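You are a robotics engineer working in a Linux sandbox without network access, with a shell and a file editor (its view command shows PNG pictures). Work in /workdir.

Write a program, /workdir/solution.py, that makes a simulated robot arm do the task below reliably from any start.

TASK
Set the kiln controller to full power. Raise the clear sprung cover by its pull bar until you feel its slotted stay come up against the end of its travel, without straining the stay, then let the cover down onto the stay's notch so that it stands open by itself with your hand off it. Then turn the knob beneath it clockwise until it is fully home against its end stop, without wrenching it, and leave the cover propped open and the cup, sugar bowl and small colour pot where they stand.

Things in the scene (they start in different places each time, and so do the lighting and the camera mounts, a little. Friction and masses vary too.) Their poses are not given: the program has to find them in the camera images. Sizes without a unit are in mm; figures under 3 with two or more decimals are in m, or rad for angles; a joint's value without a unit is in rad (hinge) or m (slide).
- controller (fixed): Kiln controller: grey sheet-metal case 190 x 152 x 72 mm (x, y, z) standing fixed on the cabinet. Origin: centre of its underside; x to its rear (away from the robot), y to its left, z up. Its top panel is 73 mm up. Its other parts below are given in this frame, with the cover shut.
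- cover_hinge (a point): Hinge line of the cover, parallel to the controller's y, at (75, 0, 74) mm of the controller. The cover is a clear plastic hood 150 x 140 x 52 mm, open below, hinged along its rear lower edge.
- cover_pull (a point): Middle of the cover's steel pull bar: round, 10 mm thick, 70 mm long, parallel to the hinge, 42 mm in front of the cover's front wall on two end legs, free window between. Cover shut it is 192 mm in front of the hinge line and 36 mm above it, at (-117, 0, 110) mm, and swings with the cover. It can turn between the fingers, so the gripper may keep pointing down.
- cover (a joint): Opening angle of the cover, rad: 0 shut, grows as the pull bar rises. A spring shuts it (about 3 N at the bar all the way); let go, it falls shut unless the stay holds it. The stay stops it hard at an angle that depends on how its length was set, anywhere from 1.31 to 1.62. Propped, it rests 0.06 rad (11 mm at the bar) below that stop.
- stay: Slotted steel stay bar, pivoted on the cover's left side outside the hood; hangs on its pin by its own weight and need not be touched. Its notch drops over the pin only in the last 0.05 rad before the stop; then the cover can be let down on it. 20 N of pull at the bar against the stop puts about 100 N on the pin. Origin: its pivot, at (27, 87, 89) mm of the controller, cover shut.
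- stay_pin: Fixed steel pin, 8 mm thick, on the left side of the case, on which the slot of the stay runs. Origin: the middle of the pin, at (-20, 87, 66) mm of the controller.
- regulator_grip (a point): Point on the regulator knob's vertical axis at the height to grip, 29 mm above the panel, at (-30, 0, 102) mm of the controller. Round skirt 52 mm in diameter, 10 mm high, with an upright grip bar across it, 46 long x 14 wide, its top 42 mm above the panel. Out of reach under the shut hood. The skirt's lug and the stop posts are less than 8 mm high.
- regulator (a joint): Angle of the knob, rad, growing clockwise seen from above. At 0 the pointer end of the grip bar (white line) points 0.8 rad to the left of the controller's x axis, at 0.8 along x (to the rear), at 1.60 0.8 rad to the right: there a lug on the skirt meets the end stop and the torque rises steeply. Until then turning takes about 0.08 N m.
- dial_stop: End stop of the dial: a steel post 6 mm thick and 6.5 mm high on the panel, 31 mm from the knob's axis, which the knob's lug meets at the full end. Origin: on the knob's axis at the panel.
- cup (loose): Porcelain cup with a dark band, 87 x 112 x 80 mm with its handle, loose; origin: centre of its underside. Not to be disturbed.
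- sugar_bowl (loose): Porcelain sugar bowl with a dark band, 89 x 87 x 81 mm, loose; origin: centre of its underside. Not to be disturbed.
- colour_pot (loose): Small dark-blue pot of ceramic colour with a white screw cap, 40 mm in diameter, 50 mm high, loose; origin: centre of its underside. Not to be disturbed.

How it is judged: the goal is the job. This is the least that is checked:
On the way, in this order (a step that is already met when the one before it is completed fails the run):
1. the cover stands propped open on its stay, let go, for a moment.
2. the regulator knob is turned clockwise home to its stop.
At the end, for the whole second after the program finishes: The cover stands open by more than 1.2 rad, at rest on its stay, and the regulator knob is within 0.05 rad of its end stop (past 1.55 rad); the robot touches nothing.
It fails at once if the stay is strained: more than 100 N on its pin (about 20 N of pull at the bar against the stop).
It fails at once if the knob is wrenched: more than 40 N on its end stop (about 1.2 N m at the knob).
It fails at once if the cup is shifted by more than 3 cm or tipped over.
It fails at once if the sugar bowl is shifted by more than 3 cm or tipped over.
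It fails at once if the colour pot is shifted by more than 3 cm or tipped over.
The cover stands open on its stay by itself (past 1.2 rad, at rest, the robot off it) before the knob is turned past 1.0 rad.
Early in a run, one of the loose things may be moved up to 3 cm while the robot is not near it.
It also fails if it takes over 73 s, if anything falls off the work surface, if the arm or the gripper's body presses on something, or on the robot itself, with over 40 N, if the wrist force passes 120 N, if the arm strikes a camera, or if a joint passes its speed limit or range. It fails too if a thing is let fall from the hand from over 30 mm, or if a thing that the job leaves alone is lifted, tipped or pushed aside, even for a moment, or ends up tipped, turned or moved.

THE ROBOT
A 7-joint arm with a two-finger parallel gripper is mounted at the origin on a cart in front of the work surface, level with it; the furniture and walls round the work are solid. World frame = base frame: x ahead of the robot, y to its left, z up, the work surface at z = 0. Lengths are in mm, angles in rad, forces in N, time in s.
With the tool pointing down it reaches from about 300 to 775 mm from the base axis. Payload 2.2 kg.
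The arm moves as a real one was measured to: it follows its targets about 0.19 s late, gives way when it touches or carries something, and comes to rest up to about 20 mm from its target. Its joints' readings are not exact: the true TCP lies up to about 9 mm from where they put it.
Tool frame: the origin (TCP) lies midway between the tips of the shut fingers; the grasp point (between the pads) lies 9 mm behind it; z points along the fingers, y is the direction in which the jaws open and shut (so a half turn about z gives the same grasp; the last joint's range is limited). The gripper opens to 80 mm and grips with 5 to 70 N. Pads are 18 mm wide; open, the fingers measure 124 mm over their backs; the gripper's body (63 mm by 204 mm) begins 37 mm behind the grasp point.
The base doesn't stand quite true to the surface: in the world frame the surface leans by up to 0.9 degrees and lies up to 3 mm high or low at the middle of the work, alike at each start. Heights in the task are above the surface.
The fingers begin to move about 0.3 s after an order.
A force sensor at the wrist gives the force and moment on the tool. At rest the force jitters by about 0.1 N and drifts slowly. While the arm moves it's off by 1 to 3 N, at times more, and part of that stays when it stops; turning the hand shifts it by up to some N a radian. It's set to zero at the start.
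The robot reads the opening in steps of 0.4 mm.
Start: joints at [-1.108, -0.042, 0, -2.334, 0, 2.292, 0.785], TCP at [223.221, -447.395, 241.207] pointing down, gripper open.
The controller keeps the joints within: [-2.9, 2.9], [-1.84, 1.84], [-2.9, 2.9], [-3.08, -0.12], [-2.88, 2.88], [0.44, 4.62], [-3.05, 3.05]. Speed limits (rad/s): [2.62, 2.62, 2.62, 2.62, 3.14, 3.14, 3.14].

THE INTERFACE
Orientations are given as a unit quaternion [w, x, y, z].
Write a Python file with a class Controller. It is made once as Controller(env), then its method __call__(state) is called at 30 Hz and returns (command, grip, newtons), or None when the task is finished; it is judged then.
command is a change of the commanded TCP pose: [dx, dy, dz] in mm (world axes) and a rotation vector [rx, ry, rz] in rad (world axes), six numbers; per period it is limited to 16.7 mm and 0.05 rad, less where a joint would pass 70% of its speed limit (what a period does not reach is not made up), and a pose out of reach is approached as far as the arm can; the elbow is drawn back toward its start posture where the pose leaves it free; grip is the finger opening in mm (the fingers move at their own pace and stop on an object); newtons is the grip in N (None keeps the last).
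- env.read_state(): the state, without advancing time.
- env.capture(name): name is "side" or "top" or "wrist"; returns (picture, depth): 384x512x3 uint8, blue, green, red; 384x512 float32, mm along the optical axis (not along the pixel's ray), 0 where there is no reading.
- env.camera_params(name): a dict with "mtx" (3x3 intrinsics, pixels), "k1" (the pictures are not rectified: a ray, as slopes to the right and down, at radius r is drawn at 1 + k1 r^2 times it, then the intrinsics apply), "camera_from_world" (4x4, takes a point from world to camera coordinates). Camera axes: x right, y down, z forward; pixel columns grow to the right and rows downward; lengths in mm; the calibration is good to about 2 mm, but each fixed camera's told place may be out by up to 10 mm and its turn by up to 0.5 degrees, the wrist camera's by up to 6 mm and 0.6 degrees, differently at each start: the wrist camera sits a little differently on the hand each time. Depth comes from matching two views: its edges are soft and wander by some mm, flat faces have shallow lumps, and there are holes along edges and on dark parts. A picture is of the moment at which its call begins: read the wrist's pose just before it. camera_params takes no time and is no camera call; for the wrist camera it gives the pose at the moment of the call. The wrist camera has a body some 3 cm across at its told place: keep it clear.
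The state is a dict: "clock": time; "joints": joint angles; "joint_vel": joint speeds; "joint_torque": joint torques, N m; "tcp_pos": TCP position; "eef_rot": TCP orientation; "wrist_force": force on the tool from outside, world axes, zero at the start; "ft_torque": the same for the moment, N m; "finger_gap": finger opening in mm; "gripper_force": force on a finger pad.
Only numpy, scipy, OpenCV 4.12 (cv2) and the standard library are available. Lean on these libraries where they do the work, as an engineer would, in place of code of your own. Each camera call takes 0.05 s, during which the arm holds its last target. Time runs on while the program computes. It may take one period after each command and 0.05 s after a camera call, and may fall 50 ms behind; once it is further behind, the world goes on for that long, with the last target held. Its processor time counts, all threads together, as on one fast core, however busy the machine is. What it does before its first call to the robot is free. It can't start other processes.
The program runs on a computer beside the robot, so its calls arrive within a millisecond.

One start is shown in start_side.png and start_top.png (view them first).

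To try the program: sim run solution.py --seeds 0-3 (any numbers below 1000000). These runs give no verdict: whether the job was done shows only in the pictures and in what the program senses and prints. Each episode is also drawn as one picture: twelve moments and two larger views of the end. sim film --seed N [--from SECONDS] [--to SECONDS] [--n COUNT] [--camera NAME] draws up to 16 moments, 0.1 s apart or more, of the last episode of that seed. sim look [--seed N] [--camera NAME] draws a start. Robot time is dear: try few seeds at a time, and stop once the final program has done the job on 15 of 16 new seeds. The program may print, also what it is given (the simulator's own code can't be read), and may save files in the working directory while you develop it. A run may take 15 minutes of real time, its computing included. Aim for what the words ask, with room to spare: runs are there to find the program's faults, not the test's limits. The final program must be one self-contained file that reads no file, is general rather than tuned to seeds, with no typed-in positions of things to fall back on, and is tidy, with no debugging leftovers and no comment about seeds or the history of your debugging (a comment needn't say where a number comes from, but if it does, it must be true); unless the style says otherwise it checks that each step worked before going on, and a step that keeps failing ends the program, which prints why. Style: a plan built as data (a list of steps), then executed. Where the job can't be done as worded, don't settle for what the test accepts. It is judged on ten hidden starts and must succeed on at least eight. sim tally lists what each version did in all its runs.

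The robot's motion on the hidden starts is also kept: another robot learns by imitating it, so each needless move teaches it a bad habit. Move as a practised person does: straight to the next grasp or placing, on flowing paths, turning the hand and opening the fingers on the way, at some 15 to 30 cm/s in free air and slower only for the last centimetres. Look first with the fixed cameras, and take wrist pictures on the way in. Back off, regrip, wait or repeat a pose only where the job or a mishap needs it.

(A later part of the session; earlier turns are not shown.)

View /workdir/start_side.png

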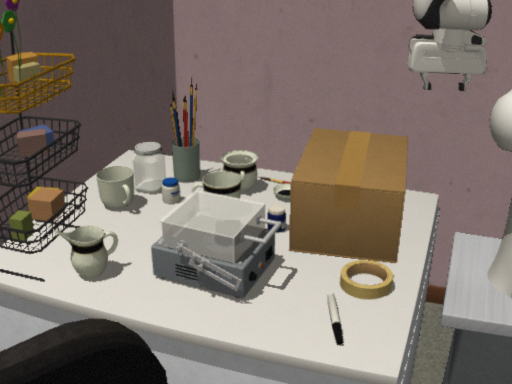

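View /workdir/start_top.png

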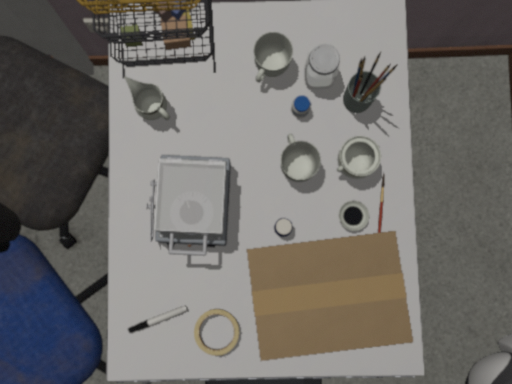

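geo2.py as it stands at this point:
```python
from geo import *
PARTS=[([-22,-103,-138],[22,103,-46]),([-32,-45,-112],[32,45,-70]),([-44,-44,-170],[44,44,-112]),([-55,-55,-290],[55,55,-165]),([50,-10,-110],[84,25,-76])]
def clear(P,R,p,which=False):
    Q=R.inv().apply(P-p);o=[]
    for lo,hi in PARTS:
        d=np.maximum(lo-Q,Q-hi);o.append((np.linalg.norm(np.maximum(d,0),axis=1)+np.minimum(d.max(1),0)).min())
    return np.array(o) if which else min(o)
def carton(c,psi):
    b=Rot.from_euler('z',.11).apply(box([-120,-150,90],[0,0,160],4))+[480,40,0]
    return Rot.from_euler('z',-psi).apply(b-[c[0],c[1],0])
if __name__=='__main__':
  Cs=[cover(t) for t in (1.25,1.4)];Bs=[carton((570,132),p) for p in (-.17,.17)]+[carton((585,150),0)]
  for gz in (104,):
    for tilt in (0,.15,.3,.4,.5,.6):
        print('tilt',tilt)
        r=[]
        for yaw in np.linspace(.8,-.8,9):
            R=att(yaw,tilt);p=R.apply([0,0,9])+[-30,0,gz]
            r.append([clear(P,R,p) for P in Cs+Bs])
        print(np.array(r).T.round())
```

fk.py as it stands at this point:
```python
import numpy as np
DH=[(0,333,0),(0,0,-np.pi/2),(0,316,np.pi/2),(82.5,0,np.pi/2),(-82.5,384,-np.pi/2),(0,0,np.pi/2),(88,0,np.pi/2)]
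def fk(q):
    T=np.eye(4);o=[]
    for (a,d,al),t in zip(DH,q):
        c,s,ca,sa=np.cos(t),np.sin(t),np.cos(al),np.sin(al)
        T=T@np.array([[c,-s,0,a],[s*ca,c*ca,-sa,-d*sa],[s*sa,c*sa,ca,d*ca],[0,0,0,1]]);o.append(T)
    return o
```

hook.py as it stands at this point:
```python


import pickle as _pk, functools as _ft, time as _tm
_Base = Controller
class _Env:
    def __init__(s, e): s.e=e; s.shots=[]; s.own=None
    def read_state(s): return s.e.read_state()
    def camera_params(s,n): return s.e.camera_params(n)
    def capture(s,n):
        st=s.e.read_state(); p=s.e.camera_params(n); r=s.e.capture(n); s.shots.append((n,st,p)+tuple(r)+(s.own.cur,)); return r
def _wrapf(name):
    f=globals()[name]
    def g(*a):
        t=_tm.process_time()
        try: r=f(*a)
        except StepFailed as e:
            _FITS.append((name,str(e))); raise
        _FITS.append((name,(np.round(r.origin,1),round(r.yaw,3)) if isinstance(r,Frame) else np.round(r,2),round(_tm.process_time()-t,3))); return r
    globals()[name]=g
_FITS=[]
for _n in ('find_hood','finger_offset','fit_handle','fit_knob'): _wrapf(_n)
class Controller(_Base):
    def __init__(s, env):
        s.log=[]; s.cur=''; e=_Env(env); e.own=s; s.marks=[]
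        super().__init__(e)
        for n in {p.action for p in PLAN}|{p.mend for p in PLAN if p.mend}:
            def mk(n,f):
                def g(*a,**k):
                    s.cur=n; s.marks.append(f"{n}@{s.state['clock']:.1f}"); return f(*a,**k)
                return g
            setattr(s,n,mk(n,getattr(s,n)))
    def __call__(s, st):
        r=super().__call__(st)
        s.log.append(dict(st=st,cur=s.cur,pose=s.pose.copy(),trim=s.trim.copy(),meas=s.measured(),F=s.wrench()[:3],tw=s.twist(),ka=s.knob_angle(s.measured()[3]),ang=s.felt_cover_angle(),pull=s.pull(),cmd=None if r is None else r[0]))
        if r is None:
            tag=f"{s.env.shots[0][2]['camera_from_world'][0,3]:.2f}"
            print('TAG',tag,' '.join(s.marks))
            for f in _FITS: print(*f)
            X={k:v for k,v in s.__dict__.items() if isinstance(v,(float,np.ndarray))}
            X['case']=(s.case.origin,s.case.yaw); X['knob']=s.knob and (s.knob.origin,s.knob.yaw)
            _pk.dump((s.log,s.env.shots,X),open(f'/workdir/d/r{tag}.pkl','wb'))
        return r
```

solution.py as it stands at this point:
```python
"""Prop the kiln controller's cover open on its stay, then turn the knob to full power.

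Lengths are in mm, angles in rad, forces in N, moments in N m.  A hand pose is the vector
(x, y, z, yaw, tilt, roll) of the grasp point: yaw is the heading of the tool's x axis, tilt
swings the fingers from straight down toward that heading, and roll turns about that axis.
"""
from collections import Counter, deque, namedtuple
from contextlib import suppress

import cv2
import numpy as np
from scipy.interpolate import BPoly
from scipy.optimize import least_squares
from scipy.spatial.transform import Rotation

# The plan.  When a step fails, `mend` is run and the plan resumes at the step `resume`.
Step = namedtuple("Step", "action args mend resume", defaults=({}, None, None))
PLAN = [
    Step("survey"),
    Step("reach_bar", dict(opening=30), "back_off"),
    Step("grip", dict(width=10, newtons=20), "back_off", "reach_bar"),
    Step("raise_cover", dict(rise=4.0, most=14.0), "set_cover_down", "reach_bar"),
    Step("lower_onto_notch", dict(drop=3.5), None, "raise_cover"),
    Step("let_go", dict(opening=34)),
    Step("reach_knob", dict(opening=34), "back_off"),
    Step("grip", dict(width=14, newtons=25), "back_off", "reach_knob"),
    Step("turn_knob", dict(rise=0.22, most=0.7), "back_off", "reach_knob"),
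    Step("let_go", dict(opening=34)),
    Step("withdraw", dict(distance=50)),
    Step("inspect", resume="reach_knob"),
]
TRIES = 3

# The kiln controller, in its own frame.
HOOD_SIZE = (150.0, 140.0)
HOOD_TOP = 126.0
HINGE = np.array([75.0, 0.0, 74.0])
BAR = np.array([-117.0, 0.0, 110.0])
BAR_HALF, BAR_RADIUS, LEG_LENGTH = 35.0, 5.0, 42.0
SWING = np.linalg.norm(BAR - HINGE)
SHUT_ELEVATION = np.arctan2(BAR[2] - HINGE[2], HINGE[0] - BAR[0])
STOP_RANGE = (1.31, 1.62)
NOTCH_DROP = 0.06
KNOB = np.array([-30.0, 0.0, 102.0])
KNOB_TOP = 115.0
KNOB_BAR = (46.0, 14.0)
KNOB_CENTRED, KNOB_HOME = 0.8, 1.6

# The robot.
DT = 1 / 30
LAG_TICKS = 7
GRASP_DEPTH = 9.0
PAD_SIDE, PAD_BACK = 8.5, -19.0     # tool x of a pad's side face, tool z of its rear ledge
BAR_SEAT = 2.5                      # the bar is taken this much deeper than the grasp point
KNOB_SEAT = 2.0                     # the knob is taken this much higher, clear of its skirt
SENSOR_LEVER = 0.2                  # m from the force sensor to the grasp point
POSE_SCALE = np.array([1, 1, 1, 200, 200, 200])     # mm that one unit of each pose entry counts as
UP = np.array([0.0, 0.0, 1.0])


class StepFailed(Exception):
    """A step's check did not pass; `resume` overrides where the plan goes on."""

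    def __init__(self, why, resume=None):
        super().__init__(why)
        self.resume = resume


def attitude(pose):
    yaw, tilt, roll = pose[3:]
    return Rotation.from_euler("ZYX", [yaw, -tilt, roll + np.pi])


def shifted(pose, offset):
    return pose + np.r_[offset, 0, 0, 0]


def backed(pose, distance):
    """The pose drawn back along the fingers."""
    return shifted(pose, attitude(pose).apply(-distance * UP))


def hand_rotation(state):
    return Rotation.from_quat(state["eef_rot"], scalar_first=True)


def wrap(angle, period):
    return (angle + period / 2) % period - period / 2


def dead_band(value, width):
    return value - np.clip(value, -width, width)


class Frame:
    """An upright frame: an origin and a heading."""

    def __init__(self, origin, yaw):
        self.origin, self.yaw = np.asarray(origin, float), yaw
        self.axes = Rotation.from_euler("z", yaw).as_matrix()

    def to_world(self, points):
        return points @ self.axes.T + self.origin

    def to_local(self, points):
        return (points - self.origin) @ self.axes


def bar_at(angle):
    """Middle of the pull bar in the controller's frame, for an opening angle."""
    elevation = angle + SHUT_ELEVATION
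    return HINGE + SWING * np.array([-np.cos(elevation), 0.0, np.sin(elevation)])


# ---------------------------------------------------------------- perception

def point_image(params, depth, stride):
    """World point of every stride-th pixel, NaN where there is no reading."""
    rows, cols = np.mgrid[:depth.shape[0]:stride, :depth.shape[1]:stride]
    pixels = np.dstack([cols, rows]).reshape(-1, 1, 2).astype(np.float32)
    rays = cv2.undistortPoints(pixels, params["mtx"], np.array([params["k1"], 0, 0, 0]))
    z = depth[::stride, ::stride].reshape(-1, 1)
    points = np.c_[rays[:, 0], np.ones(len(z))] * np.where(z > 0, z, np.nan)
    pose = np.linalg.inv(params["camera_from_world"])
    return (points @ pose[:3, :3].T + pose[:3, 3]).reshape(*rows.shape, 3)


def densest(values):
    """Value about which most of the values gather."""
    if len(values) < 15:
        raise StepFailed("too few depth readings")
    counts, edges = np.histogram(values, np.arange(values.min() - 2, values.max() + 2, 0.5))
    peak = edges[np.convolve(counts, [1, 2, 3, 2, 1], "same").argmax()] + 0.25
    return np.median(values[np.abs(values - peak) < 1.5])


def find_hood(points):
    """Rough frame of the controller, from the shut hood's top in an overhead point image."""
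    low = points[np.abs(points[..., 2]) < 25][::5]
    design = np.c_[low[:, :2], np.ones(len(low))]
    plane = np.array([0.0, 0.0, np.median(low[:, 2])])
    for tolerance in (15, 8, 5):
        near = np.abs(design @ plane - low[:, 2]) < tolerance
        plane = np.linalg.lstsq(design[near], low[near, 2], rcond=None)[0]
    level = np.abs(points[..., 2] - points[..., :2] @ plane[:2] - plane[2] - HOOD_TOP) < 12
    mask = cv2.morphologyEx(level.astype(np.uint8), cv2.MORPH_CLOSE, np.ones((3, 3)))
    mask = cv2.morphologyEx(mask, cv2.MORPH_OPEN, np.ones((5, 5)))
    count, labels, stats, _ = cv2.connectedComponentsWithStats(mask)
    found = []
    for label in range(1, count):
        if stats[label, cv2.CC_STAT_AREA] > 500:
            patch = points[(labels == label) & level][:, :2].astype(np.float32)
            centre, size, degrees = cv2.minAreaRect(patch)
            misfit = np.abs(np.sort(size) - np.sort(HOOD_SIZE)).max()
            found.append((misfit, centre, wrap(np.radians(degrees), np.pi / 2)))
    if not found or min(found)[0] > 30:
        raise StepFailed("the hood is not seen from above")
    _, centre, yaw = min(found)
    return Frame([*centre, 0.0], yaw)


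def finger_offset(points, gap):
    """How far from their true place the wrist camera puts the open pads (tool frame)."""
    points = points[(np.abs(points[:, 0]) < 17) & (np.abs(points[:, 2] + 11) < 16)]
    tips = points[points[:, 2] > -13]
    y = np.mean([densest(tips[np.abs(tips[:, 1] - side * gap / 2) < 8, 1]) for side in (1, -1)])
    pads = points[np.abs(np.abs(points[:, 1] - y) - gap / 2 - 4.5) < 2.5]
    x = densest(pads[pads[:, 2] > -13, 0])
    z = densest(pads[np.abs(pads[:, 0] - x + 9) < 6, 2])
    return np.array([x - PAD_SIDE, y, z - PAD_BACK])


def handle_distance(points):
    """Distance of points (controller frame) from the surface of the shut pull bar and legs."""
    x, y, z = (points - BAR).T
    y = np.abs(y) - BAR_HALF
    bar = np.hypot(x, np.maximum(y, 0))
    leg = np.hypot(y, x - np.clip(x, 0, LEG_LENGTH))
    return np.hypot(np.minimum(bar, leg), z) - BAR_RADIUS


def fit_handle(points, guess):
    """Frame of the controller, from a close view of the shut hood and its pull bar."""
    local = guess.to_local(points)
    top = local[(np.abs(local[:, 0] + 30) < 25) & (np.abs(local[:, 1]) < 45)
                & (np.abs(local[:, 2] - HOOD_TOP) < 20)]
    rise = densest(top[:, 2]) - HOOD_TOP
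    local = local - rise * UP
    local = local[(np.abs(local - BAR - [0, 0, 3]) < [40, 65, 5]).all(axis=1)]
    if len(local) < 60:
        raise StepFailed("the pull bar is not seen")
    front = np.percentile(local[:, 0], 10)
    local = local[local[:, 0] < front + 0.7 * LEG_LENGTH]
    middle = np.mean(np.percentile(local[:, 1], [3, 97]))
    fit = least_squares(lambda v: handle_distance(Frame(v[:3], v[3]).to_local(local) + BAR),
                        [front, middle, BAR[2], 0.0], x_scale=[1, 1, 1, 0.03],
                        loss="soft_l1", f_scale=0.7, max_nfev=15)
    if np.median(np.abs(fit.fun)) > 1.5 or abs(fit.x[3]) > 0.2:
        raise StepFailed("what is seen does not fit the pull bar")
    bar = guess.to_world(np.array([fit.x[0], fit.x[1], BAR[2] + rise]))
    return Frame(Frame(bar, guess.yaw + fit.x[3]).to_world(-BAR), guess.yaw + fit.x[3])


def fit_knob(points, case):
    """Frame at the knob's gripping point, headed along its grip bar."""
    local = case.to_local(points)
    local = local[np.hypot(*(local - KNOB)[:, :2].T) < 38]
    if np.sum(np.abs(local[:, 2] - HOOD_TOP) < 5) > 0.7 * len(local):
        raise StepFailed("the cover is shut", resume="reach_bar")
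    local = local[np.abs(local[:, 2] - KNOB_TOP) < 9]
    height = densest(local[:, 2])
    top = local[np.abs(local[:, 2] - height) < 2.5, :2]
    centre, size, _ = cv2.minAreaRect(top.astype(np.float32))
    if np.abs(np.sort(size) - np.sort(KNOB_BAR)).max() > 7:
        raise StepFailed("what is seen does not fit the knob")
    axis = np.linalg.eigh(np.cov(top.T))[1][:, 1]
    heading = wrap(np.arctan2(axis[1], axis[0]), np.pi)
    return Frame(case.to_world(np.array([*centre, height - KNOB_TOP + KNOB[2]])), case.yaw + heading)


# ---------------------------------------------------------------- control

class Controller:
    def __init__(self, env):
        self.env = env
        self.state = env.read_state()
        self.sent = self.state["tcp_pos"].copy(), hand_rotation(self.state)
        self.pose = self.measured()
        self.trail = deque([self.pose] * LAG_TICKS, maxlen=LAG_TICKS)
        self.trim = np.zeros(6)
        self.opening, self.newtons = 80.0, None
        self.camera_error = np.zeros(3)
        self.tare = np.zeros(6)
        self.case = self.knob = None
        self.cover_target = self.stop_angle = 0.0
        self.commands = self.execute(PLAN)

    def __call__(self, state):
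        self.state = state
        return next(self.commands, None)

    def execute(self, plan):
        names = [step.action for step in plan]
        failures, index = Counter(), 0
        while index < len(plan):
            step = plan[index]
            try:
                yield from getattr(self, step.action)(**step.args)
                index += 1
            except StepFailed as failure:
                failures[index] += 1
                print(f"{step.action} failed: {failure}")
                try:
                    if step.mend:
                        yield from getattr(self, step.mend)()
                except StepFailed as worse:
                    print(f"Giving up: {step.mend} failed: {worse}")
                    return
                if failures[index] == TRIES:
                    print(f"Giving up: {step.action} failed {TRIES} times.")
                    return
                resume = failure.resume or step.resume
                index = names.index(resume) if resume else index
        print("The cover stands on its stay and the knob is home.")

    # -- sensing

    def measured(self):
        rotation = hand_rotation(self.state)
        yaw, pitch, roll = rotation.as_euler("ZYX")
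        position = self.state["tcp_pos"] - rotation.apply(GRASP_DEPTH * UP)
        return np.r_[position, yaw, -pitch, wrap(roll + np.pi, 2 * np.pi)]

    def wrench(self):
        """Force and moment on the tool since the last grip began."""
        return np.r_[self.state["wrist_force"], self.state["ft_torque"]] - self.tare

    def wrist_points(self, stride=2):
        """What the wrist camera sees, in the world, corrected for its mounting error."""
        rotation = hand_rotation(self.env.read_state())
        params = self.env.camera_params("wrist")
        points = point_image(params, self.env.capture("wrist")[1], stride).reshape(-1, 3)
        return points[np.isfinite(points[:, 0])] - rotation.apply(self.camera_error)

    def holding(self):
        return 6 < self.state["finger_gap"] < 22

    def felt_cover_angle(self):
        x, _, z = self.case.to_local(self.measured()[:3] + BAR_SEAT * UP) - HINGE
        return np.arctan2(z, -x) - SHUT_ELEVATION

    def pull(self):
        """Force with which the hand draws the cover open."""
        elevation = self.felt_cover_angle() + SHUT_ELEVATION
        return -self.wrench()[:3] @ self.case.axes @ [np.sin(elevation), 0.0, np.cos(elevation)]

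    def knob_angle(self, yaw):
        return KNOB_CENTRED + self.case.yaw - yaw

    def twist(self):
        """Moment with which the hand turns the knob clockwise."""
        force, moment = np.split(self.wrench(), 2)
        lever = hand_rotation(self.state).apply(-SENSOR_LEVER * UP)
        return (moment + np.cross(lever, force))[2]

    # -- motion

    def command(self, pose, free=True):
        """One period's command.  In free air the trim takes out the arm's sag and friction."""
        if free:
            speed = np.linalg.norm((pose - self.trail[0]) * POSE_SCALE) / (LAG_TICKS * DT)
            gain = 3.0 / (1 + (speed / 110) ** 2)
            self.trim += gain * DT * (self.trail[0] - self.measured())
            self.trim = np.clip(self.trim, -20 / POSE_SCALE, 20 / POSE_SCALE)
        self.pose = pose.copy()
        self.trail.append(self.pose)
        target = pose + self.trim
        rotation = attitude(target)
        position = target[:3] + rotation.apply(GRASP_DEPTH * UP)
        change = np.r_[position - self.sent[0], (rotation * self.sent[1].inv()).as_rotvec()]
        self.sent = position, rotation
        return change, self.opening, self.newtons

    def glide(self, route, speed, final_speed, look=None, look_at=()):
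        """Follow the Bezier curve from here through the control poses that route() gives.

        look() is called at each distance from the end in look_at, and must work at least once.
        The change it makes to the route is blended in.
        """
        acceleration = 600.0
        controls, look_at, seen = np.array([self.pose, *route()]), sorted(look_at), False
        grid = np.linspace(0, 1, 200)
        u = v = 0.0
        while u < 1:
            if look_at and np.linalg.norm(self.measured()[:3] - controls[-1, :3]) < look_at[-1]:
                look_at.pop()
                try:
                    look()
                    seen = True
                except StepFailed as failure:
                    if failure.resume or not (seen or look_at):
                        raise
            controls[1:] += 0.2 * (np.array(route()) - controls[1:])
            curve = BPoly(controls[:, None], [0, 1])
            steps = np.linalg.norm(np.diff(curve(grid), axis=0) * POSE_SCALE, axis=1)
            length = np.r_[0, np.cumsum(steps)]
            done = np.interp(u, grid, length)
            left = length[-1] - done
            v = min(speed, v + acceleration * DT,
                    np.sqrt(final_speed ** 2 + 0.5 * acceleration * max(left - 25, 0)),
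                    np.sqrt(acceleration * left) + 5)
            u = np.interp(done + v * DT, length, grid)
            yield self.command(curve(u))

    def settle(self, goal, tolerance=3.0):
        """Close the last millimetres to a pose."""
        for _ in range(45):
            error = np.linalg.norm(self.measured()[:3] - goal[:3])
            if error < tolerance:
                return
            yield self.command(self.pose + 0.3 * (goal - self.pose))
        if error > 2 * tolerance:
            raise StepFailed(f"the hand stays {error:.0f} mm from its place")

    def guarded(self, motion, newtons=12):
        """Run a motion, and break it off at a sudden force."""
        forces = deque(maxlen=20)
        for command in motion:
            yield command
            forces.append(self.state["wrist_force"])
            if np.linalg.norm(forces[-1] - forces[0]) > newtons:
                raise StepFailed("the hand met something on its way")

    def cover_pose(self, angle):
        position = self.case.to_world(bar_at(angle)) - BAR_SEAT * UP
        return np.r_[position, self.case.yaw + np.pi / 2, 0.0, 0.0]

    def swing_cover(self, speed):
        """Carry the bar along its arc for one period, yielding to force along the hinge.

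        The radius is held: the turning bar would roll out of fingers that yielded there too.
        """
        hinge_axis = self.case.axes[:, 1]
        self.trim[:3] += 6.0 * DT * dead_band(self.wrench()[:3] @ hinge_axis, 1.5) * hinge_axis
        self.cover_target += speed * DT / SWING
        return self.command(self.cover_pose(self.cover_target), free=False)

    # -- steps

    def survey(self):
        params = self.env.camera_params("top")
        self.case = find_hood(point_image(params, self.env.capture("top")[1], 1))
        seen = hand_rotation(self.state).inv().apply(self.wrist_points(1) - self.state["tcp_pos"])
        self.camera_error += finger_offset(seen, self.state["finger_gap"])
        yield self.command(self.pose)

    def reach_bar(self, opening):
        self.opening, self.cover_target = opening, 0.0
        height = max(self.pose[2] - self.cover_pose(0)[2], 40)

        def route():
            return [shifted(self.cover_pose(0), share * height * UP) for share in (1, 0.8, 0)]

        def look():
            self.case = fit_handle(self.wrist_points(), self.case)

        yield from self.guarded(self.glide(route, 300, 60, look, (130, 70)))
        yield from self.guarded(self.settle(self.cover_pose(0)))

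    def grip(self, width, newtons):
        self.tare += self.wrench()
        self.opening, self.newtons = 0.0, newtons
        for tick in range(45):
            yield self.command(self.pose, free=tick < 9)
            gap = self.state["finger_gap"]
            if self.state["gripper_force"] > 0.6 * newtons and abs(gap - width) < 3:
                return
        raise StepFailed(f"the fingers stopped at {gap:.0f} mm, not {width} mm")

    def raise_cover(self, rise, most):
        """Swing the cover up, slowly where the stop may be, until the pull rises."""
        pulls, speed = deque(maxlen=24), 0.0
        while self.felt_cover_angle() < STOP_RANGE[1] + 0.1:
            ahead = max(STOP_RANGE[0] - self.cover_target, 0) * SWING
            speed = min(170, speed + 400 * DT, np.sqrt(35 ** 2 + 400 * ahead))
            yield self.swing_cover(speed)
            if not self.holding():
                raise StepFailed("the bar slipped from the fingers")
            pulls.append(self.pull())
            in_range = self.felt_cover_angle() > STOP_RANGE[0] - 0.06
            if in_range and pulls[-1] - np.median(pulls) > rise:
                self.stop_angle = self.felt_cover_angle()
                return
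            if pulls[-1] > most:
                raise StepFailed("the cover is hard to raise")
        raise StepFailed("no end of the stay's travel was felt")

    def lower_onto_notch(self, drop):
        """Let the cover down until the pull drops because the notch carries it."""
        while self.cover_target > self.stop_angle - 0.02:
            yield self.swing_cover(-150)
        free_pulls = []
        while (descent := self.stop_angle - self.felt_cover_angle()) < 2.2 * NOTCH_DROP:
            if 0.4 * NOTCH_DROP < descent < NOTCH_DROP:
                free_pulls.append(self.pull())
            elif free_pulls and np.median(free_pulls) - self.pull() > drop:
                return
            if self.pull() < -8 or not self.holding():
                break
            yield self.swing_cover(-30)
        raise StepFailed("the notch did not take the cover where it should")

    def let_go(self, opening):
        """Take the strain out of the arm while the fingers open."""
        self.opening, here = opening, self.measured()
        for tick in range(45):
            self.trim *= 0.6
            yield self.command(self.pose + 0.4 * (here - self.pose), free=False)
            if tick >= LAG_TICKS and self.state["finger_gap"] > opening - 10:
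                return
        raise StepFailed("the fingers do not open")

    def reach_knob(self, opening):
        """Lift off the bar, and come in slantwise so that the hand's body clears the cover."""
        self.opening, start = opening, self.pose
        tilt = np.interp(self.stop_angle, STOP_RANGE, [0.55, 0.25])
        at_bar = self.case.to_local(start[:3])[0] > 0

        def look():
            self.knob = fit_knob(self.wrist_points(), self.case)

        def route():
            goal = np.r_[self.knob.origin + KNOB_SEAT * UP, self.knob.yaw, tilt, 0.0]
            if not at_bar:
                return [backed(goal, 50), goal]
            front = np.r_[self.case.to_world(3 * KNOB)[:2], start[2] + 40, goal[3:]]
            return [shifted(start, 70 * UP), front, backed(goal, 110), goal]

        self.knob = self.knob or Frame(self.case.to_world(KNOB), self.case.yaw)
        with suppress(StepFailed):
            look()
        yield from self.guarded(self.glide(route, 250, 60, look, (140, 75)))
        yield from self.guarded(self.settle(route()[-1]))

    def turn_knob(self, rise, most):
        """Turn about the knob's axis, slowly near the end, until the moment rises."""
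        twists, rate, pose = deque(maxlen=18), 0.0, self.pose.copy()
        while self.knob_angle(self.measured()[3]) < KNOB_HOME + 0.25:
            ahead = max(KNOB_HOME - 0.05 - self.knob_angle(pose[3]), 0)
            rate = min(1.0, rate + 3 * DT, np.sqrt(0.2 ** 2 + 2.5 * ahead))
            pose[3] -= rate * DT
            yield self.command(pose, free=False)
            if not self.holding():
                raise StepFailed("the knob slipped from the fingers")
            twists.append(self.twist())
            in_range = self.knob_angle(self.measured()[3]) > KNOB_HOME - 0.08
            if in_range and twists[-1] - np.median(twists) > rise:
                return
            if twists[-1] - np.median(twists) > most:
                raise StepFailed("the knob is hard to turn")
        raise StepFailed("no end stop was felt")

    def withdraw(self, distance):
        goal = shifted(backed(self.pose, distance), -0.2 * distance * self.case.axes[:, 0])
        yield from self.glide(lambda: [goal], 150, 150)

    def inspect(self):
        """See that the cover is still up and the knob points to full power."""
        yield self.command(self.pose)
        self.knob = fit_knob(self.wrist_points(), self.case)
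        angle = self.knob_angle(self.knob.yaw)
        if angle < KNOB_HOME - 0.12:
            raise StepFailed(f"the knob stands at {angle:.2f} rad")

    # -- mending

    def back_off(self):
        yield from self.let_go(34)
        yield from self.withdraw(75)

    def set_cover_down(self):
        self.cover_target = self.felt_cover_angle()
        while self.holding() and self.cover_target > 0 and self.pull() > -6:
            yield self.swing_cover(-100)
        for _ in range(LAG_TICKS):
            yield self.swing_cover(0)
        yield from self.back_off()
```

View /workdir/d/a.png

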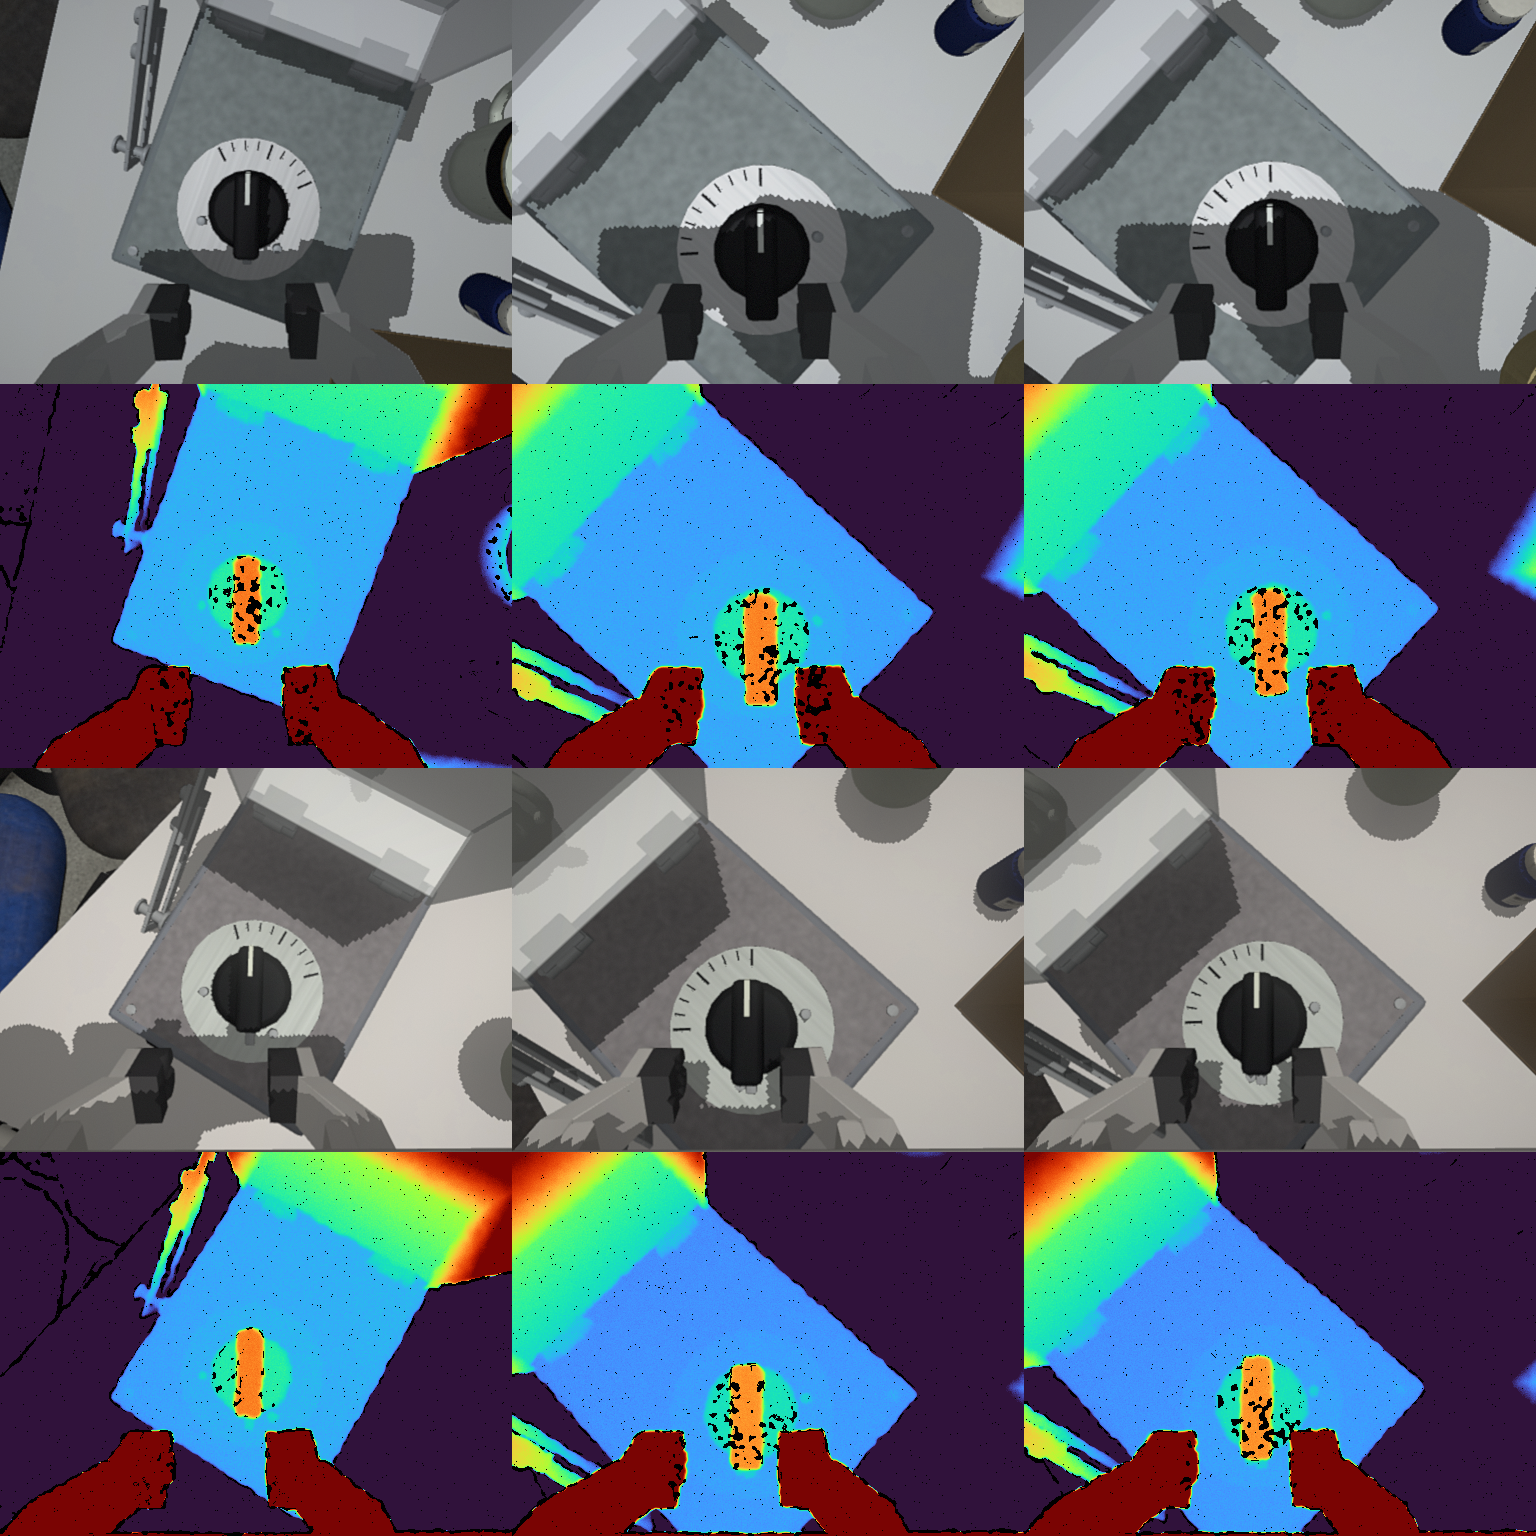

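```bash
cd /workdir; python3 - <<'E'
s=open('solution.py').read()
def rep(a,b):
    global s
    assert s.count(a)==1,a
    s=s.replace(a,b)
rep('''    centre, size, _ = cv2.minAreaRect(top.astype(np.float32))
    if np.abs(np.sort(size) - np.sort(KNOB_BAR)).max() > 7:
        raise StepFailed("what is seen does not fit the knob")
    axis = np.linalg.eigh(np.cov(top.T))[1][:, 1]
    heading = wrap(np.arctan2(axis[1], axis[0]), np.pi)
''','''    _, cluster = connected_components(KDTree(top).sparse_distance_matrix(KDTree(top), 4.0))
    top = top[cluster == np.bincount(cluster).argmax()]
    centre, size, degrees = cv2.minAreaRect(top.astype(np.float32))
    if np.abs(np.sort(size) - np.sort(KNOB_BAR)).max() > 7:
        raise StepFailed("what is seen does not fit the knob")
    heading = wrap(np.radians(degrees) + (np.pi / 2 if size[0] < size[1] else 0), np.pi)
''')
rep('''from scipy.spatial.transform''','''from scipy.sparse.csgraph import connected_components
from scipy.spatial import KDTree
from scipy.spatial.transform''')
rep('KDTree(top), 4.0))','KDTree(top), 4.0, output_type="coo_matrix"))')
rep('''    _, cluster = connected_components(KDTree(top).sparse_distance_matrix(KDTree(top), 4.0, output_type="coo_matrix"))
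''','''    tree = KDTree(top)
    _, cluster = connected_components(tree.sparse_distance_matrix(tree, 4.0, output_type="coo_matrix"))
''')
rep('''        """Carry the bar along its arc for one period, yielding to force along the hinge.

        The radius is held: the turning bar would roll out of fingers that yielded there too.
        """
        hinge_axis = self.case.axes[:, 1]
        self.trim[:3] += 6.0 * DT * dead_band(self.wrench()[:3] @ hinge_axis, 1.5) * hinge_axis
''','''        """Carry the bar along its arc for one period, yielding to level forces across the arc.

        The height is held: the turning bar would roll out of fingers that yielded upward too.
        """
        across = self.wrench()[:3] + self.pull() * self.opening_direction()
        self.trim[:2] += 5.0 * DT * dead_band(across[:2], 1.5)
''')
rep('''    def pull(self):
        """Force with which the hand draws the cover open."""
        elevation = self.felt_cover_angle() + SHUT_ELEVATION
        return -self.wrench()[:3] @ self.case.axes @ [np.sin(elevation), 0.0, np.cos(elevation)]
''','''    def opening_direction(self):
        elevation = self.felt_cover_angle() + SHUT_ELEVATION
        return self.case.axes @ [np.sin(elevation), 0.0, np.cos(elevation)]

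    def pull(self):
        """Force with which the hand draws the cover open."""
        return -self.wrench()[:3] @ self.opening_direction()
''')
rep('BAR_SEAT = 2.5','BAR_SEAT = 3.5')
rep('''            self.trim *= 0.6
''','''            self.trim += 0.4 * (np.r_[SAG * UP, 0, 0, 0] - self.trim)
''')
rep('''GRASP_DEPTH = 9.0
''','''SAG = 4.0                           # the free hand hangs about this far below its target
GRASP_DEPTH = 9.0
''')
rep('STOP_RANGE[0] - self.cover_target, 0)','STOP_RANGE[0] - 0.02 - self.cover_target, 0)')
rep('angle < KNOB_HOME - 0.12','angle < KNOB_HOME - 0.08')
open('solution.py','w').write(s)
E
cat > t2.py <<'E'
import pickle,sys,numpy as np,time
from solution import *
np.set_printoptions(precision=2,suppress=True,linewidth=200)
for tag in sys.argv[1:]:
    log,shots,X=pickle.load(open(f'd/r{tag}.pkl','rb'));case=Frame(*X['case'])
    for n,st,p,im,dep,c in shots:
        if c in('reach_knob','inspect'):
            P=point_image(p,dep,2).reshape(-1,3)-hand_rotation(st).apply(X['camera_error']);P=P[np.isfinite(P[:,0])];t=time.time()
            try: k=fit_knob(P,case);print(c,k.origin,round(.8+case.yaw-k.yaw,3),round(time.time()-t,3))
            except StepFailed as e: print(c,e)
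    L=[l for l in log if l['cur']=='turn_knob'];L=[l for l in L if l['st']['clock']<L[0]['st']['clock']+3]
    print(np.array([l['tw'] for l in L]));print(np.array([-l['st']['ft_torque']@hand_rotation(l['st']).apply(UP) for l in L]))
E
python3 t2.py 44.23 42.27
```

```text
reach_knob [568.07 138.3  107.08] 0.449 0.004
reach_knob [566.99 144.92 106.93] 0.467 0.004
reach_knob [567.55 146.02 106.86] 0.48 0.004
inspect [567.72 146.64 105.87] 1.616 0.006
reach_knob [567.71 146.85 105.9 ] 1.588 0.005
reach_knob [567.62 147.19 105.82] 1.616 0.005
reach_knob [567.42 147.05 105.81] 1.611 0.005
inspect [567.78 146.78 106.17] 1.6 0.005
reach_knob [567.78 146.67 106.1 ] 1.593 0.005
reach_knob [567.4  146.82 106.15] 1.576 0.005
reach_knob [567.62 147.19 106.22] 1.629 0.006
reach_knob [568.18 148.35 106.37] 1.622 0.003
reach_knob [568.24 148.06 106.4 ] 1.626 0.003
reach_knob [567.74 147.85 106.33] 1.573 0.004
inspect [567.68 146.59 106.25] 1.594 0.006
[ 0.14  0.   -0.03 -0.    0.06  0.09  0.1   0.09  0.08  0.1   0.09  0.11  0.1   0.08  0.1   0.08  0.05  0.03  0.04  0.09  0.06  0.04  0.    0.06  0.04 -0.05 -0.04 -0.05 -0.08 -0.06 -0.09 -0.08 -0.05
 -0.06 -0.05 -0.07 -0.14 -0.08 -0.08 -0.08 -0.1  -0.17 -0.13 -0.16 -0.17 -0.16 -0.18 -0.15 -0.15 -0.18 -0.18 -0.17 -0.17 -0.14 -0.14 -0.18 -0.18 -0.18 -0.13 -0.03  0.  ]
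[-0.06  0.04  0.06  0.04  0.08  0.13  0.13  0.13  0.14  0.14  0.13  0.13  0.13  0.13  0.13  0.12  0.12  0.12  0.11  0.12  0.11  0.11  0.11  0.11  0.11  0.12  0.11  0.11  0.1   0.09  0.1   0.1   0.09
  0.09  0.09  0.09  0.09  0.09  0.08  0.07  0.08  0.08  0.08  0.08  0.08  0.07  0.07  0.07  0.07  0.07  0.07  0.07  0.06  0.07  0.07  0.07  0.07  0.07  0.1   0.19  0.22]
reach_knob [565.1  172.33 107.09] 0.295 0.003
reach_knob [562.06 174.31 107.13] 0.26 0.004
reach_knob [561.48 176.51 106.99] 0.284 0.004
inspect [560.06 179.06 105.05] 1.589 0.005
reach_knob [559.56 179.58 104.99] 1.603 0.005
reach_knob [559.34 179.32 104.9 ] 1.592 0.004
reach_knob [559.54 179.94 104.96] 1.588 0.004
reach_knob [560.14 179.83 104.29] 1.601 0.002
reach_knob [558.89 180.69 104.13] 1.599 0.003
reach_knob [559.62 180.27 104.93] 1.629 0.003
inspect [560.31 179.27 105.4 ] 1.606 0.004
reach_knob [560.23 179.56 105.59] 1.605 0.004
reach_knob [559.87 180.   105.42] 1.602 0.004
reach_knob [559.74 179.74 105.35] 1.595 0.004
reach_knob [559.82 180.05 105.48] 1.598 0.002
reach_knob [560.14 180.89 105.55] 1.605 0.003
reach_knob [559.65 180.56 105.7 ] 1.595 0.003
inspect [560.09 179.2  105.93] 1.616 0.005
[-0.15 -0.08 -0.06 -0.07 -0.05 -0.06  0.02  0.09  0.1   0.12  0.16  0.18  0.12  0.2   0.16  0.24  0.11  0.2   0.11  0.04  0.07  0.15  0.17  0.14  0.12  0.13  0.17  0.13  0.16  0.09  0.05  0.08  0.09
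  0.08 -0.    0.03  0.02  0.04  0.01  0.03  0.09  0.07  0.07  0.06  0.07  0.06  0.02  0.05  0.03  0.09  0.07  0.1   0.02  0.05  0.07  0.08  0.05  0.05  0.03  0.01  0.01  0.05  0.05  0.04  0.06  0.06
  0.02  0.08  0.22]
[0.07 0.05 0.01 0.02 0.02 0.03 0.1  0.18 0.19 0.21 0.22 0.23 0.23 0.22 0.21 0.21 0.21 0.19 0.19 0.18 0.18 0.17 0.17 0.15 0.16 0.14 0.12 0.1  0.07 0.06 0.04 0.01 0.01 0.01 0.01 0.01 0.01 0.01 0.01
 0.01 0.01 0.01 0.01 0.01 0.01 0.01 0.02 0.02 0.02 0.02 0.03 0.03 0.02 0.02 0.03 0.03 0.04 0.05 0.05 0.05 0.05 0.05 0.05 0.05 0.05 0.04 0.03 0.07 0.17]
```

```bash
cd /workdir; python3 - <<'E'
s=open('solution.py').read()
def rep(a,b):
    global s
    assert s.count(a)==1,a
    s=s.replace(a,b)
rep('''        """Moment with which the hand turns the knob clockwise."""
        force, moment = np.split(self.wrench(), 2)
        lever = hand_rotation(self.state).apply(-SENSOR_LEVER * UP)
        return (moment + np.cross(lever, force))[2]
''','''        """Moment turning the knob clockwise, read about the tool's axis where forces add none."""
        axis = hand_rotation(self.state).apply(UP)
        return self.wrench()[3:] @ axis / axis[2]
''')
rep('''SENSOR_LEVER = 0.2                  # m from the force sensor to the grasp point
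''','')
rep('if twists[-1] - np.median(twists) > most:','if twists[-1] > most:')
rep('> KNOB_HOME - 0.08\n','> KNOB_HOME - 0.12\n')
rep('rise=0.22','rise=0.2')
open('solution.py','w').write(s)
E
cat > summ.py <<'E'
import pickle,sys,glob,os,numpy as np,cv2
from solution import *
import geo2,geo3,geo
from fk import fk
np.set_printoptions(precision=1,suppress=True,linewidth=200)
files=sorted(glob.glob('d/r*.pkl'),key=os.path.getmtime)[-int(sys.argv[1]):];ims=[]
for f in files:
    log,shots,X=pickle.load(open(f,'rb'));case=Frame(*X['case']);G=lambda *c:[l for l in log if l['cur'] in c]
    R=G('raise_cover');pl=np.array([l['pull'] for l in R]);ex=[pl[i]-np.median(pl[max(0,i-23):i+1]) for i in range(len(pl)-7) if R[i]['ang']>1.25]
    Lo=G('lower_onto_notch');t0=Lo[-1]['st']['clock'];aft=[l for l in log if t0<=l['st']['clock']<t0+.45]
    T=G('turn_knob');tw=np.array([l['tw'] for l in T]);t1=T[-1]['st']['clock'];base=np.median(tw[-18:]);pk=max(l['tw'] for l in log if t1<=l['st']['clock']<t1+.4)-base
    n,st,p,im,dep,_=[s for s in shots if s[5]=='reach_knob'][0]
    P=hand_rotation(st).inv().apply(point_image(p,dep,1).reshape(-1,3)-st['tcp_pos'])-X['camera_error'];Q=P[(np.abs(P[:,1])<11)&(P[:,0]>12)&(P[:,0]<22)&(np.abs(P[:,2]+10)<15)]
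    held=Lo[-1]['st']['tcp_pos'][2]-st['tcp_pos'][2]
    cv=geo.cover(X['stop_angle']-.075);cv=case.to_world(cv)
    top=point_image(shots[0][2],shots[0][4],2).reshape(-1,3);top=top[(np.abs(top[:,2]-155)<20)&(top[:,0]<540)&(top[:,0]>300)&(top[:,1]<70)&(top[:,1]>-100)];top[:,2]=165;top=np.vstack([top-[0,0,d] for d in (0,12,24,36,48)])
    cc=[];cb=[];cf=[]
    for l in log:
        s_=l['st'];r=hand_rotation(s_);cb.append(geo2.clear(top,r,s_['tcp_pos']))
        if s_['clock']>t0+.7: cc.append(geo2.clear(cv,r,s_['tcp_pos']));cf.append(geo3.fing(cv,r,s_['tcp_pos']))
    n,st,p,im,dep,c=shots[-1];P=point_image(p,dep,2).reshape(-1,3)-hand_rotation(st).apply(X['camera_error']);P=P[np.isfinite(P[:,0])]
    print(os.path.basename(f),case.origin,f"yaw {case.yaw:.2f} stop {X['stop_angle']:.3f} noise {max(ex+[0]):.1f} pull {max(l['pull'] for l in R+Lo):.1f} notch@{X['stop_angle']-Lo[-1]['ang']:.3f} push {min(l['pull'] for l in aft):.1f} bar y {np.median(Q[:,1]):.1f} z {np.percentile(Q[:,2],25)+5+held:.1f} | knob {T[0]['ka']:.2f}->{T[-1]['ka']:.3f} tw {pk:.2f} max {tw.max():.2f} Fturn {max(np.linalg.norm(l['F']) for l in T[3:]):.1f} zmin {min(l['meas'][2] for l in log if l['st']['clock']>t0)-X['knob'][0][2]:.1f} seen {.8+case.yaw-X['knob'][1]:.3f} | clr cover {min(cc):.0f} fing {min(cf):.0f} box {min(cb):.0f} T {log[-1]['st']['clock']:.1f}")
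    ims.append(im[110:384,130:400])
while len(ims)%4: ims.append(ims[0]*0)
cv2.imwrite('d/a.png',np.vstack([np.hstack(ims[i:i+4]) for i in range(0,len(ims),4)]))
E
cat solution.py hook.py > dev.py; sim run dev.py --seeds 2-5 | grep -v -e fit_ -e find_ -e finger_; python3 summ.py 4
```

View /workdir/d/a.png

```text
seed 2: ran (18.43 s)
  peaks (forces smoothed over 0.04 s; joint_speed as a share of its limit): {'wrist_N': 10.63, 'joint_speed': 0.49}
  printed:
    The cover stands on its stay and the knob is home.
    TAG 50.56 survey@0.0 reach_bar@0.1 grip@4.6 raise_cover@5.2 lower_onto_notch@8.9 let_go@9.7 reach_knob@10.2 grip@13.2 turn_knob@13.8 let_go@15.9 withdraw@16.4 inspect@17.1
seed 3: ran (17.73 s)
  peaks (forces smoothed over 0.04 s; joint_speed as a share of its limit): {'wrist_N': 10.86, 'joint_speed': 0.36}
  printed:
    The cover stands on its stay and the knob is home.
    TAG 35.20 survey@0.0 reach_bar@0.1 grip@4.6 raise_cover@5.2 lower_onto_notch@8.1 let_go@8.9 reach_knob@9.4 grip@12.3 turn_knob@12.9 let_go@15.2 withdraw@15.7 inspect@16.4
seed 4: ran (18.53 s)
  peaks (forces smoothed over 0.04 s; joint_speed as a share of its limit): {'wrist_N': 11.0, 'joint_speed': 0.41}
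  printed:
    The cover stands on its stay and the knob is home.
    TAG 43.93 survey@0.0 reach_bar@0.1 grip@4.7 raise_cover@5.2 lower_onto_notch@9.0 let_go@9.8 reach_knob@10.3 grip@13.3 turn_knob@13.8 let_go@16.1 withdraw@16.5 inspect@17.1
seed 5: ran (17.87 s)
  peaks (forces smoothed over 0.04 s; joint_speed as a share of its limit): {'wrist_N': 11.25, 'joint_speed': 0.71}
  printed:
    The cover stands on its stay and the knob is home.
    TAG 41.09 survey@0.0 reach_bar@0.1 grip@4.7 raise_cover@5.3 lower_onto_notch@8.2 let_go@9.1 reach_knob@9.6 grip@12.6 turn_knob@13.1 let_go@15.4 withdraw@15.8 inspect@16.5
seed 2 drawn, picture: /workdir/pics/film_18_2.png
seed 3 drawn, picture: /workdir/pics/film_18_3.png
seed 4 drawn, picture: /workdir/pics/film_18_4.png
seed 5 drawn, picture: /workdir/pics/film_18_5.png
4 run
r35.20.pkl [569.2 142.5   6.2] yaw 0.11 stop 1.367 noise 0.6 pull 8.9 notch@0.074 push -3.9 bar y 0.9 z -7.7 | knob 0.29->1.604 tw 0.34 max 0.17 Fturn 7.2 zmin -1.1 seen 1.612 | clr cover 5 fing 10 box 23 T 16.4
r41.09.pkl [605.9 175.4   6.4] yaw -0.00 stop 1.355 noise 0.5 pull 8.2 notch@0.073 push -4.0 bar y 0.9 z -6.7 | knob 0.28->1.603 tw 0.30 max 0.25 Fturn 13.1 zmin 1.1 seen 1.581 | clr cover 5 fing 10 box 64 T 16.5
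r43.93.pkl [612.5 160.2   6.2] yaw -0.05 stop 1.512 noise 0.8 pull 9.9 notch@0.081 push -2.7 bar y 0.9 z -8.1 | knob 0.32->1.616 tw 0.32 max 0.10 Fturn 5.6 zmin -2.6 seen 1.617 | clr cover 11 fing 8 box 64 T 17.2
r50.56.pkl [579.1 146.9   6.6] yaw -0.05 stop 1.506 noise 0.9 pull 8.9 notch@0.080 push -3.0 bar y 0.8 z -7.7 | knob 0.41->1.620 tw 0.26 max 0.16 Fturn 6.2 zmin -2.1 seen 1.622 | clr cover 13 fing 8 box 17 T 17.1
```

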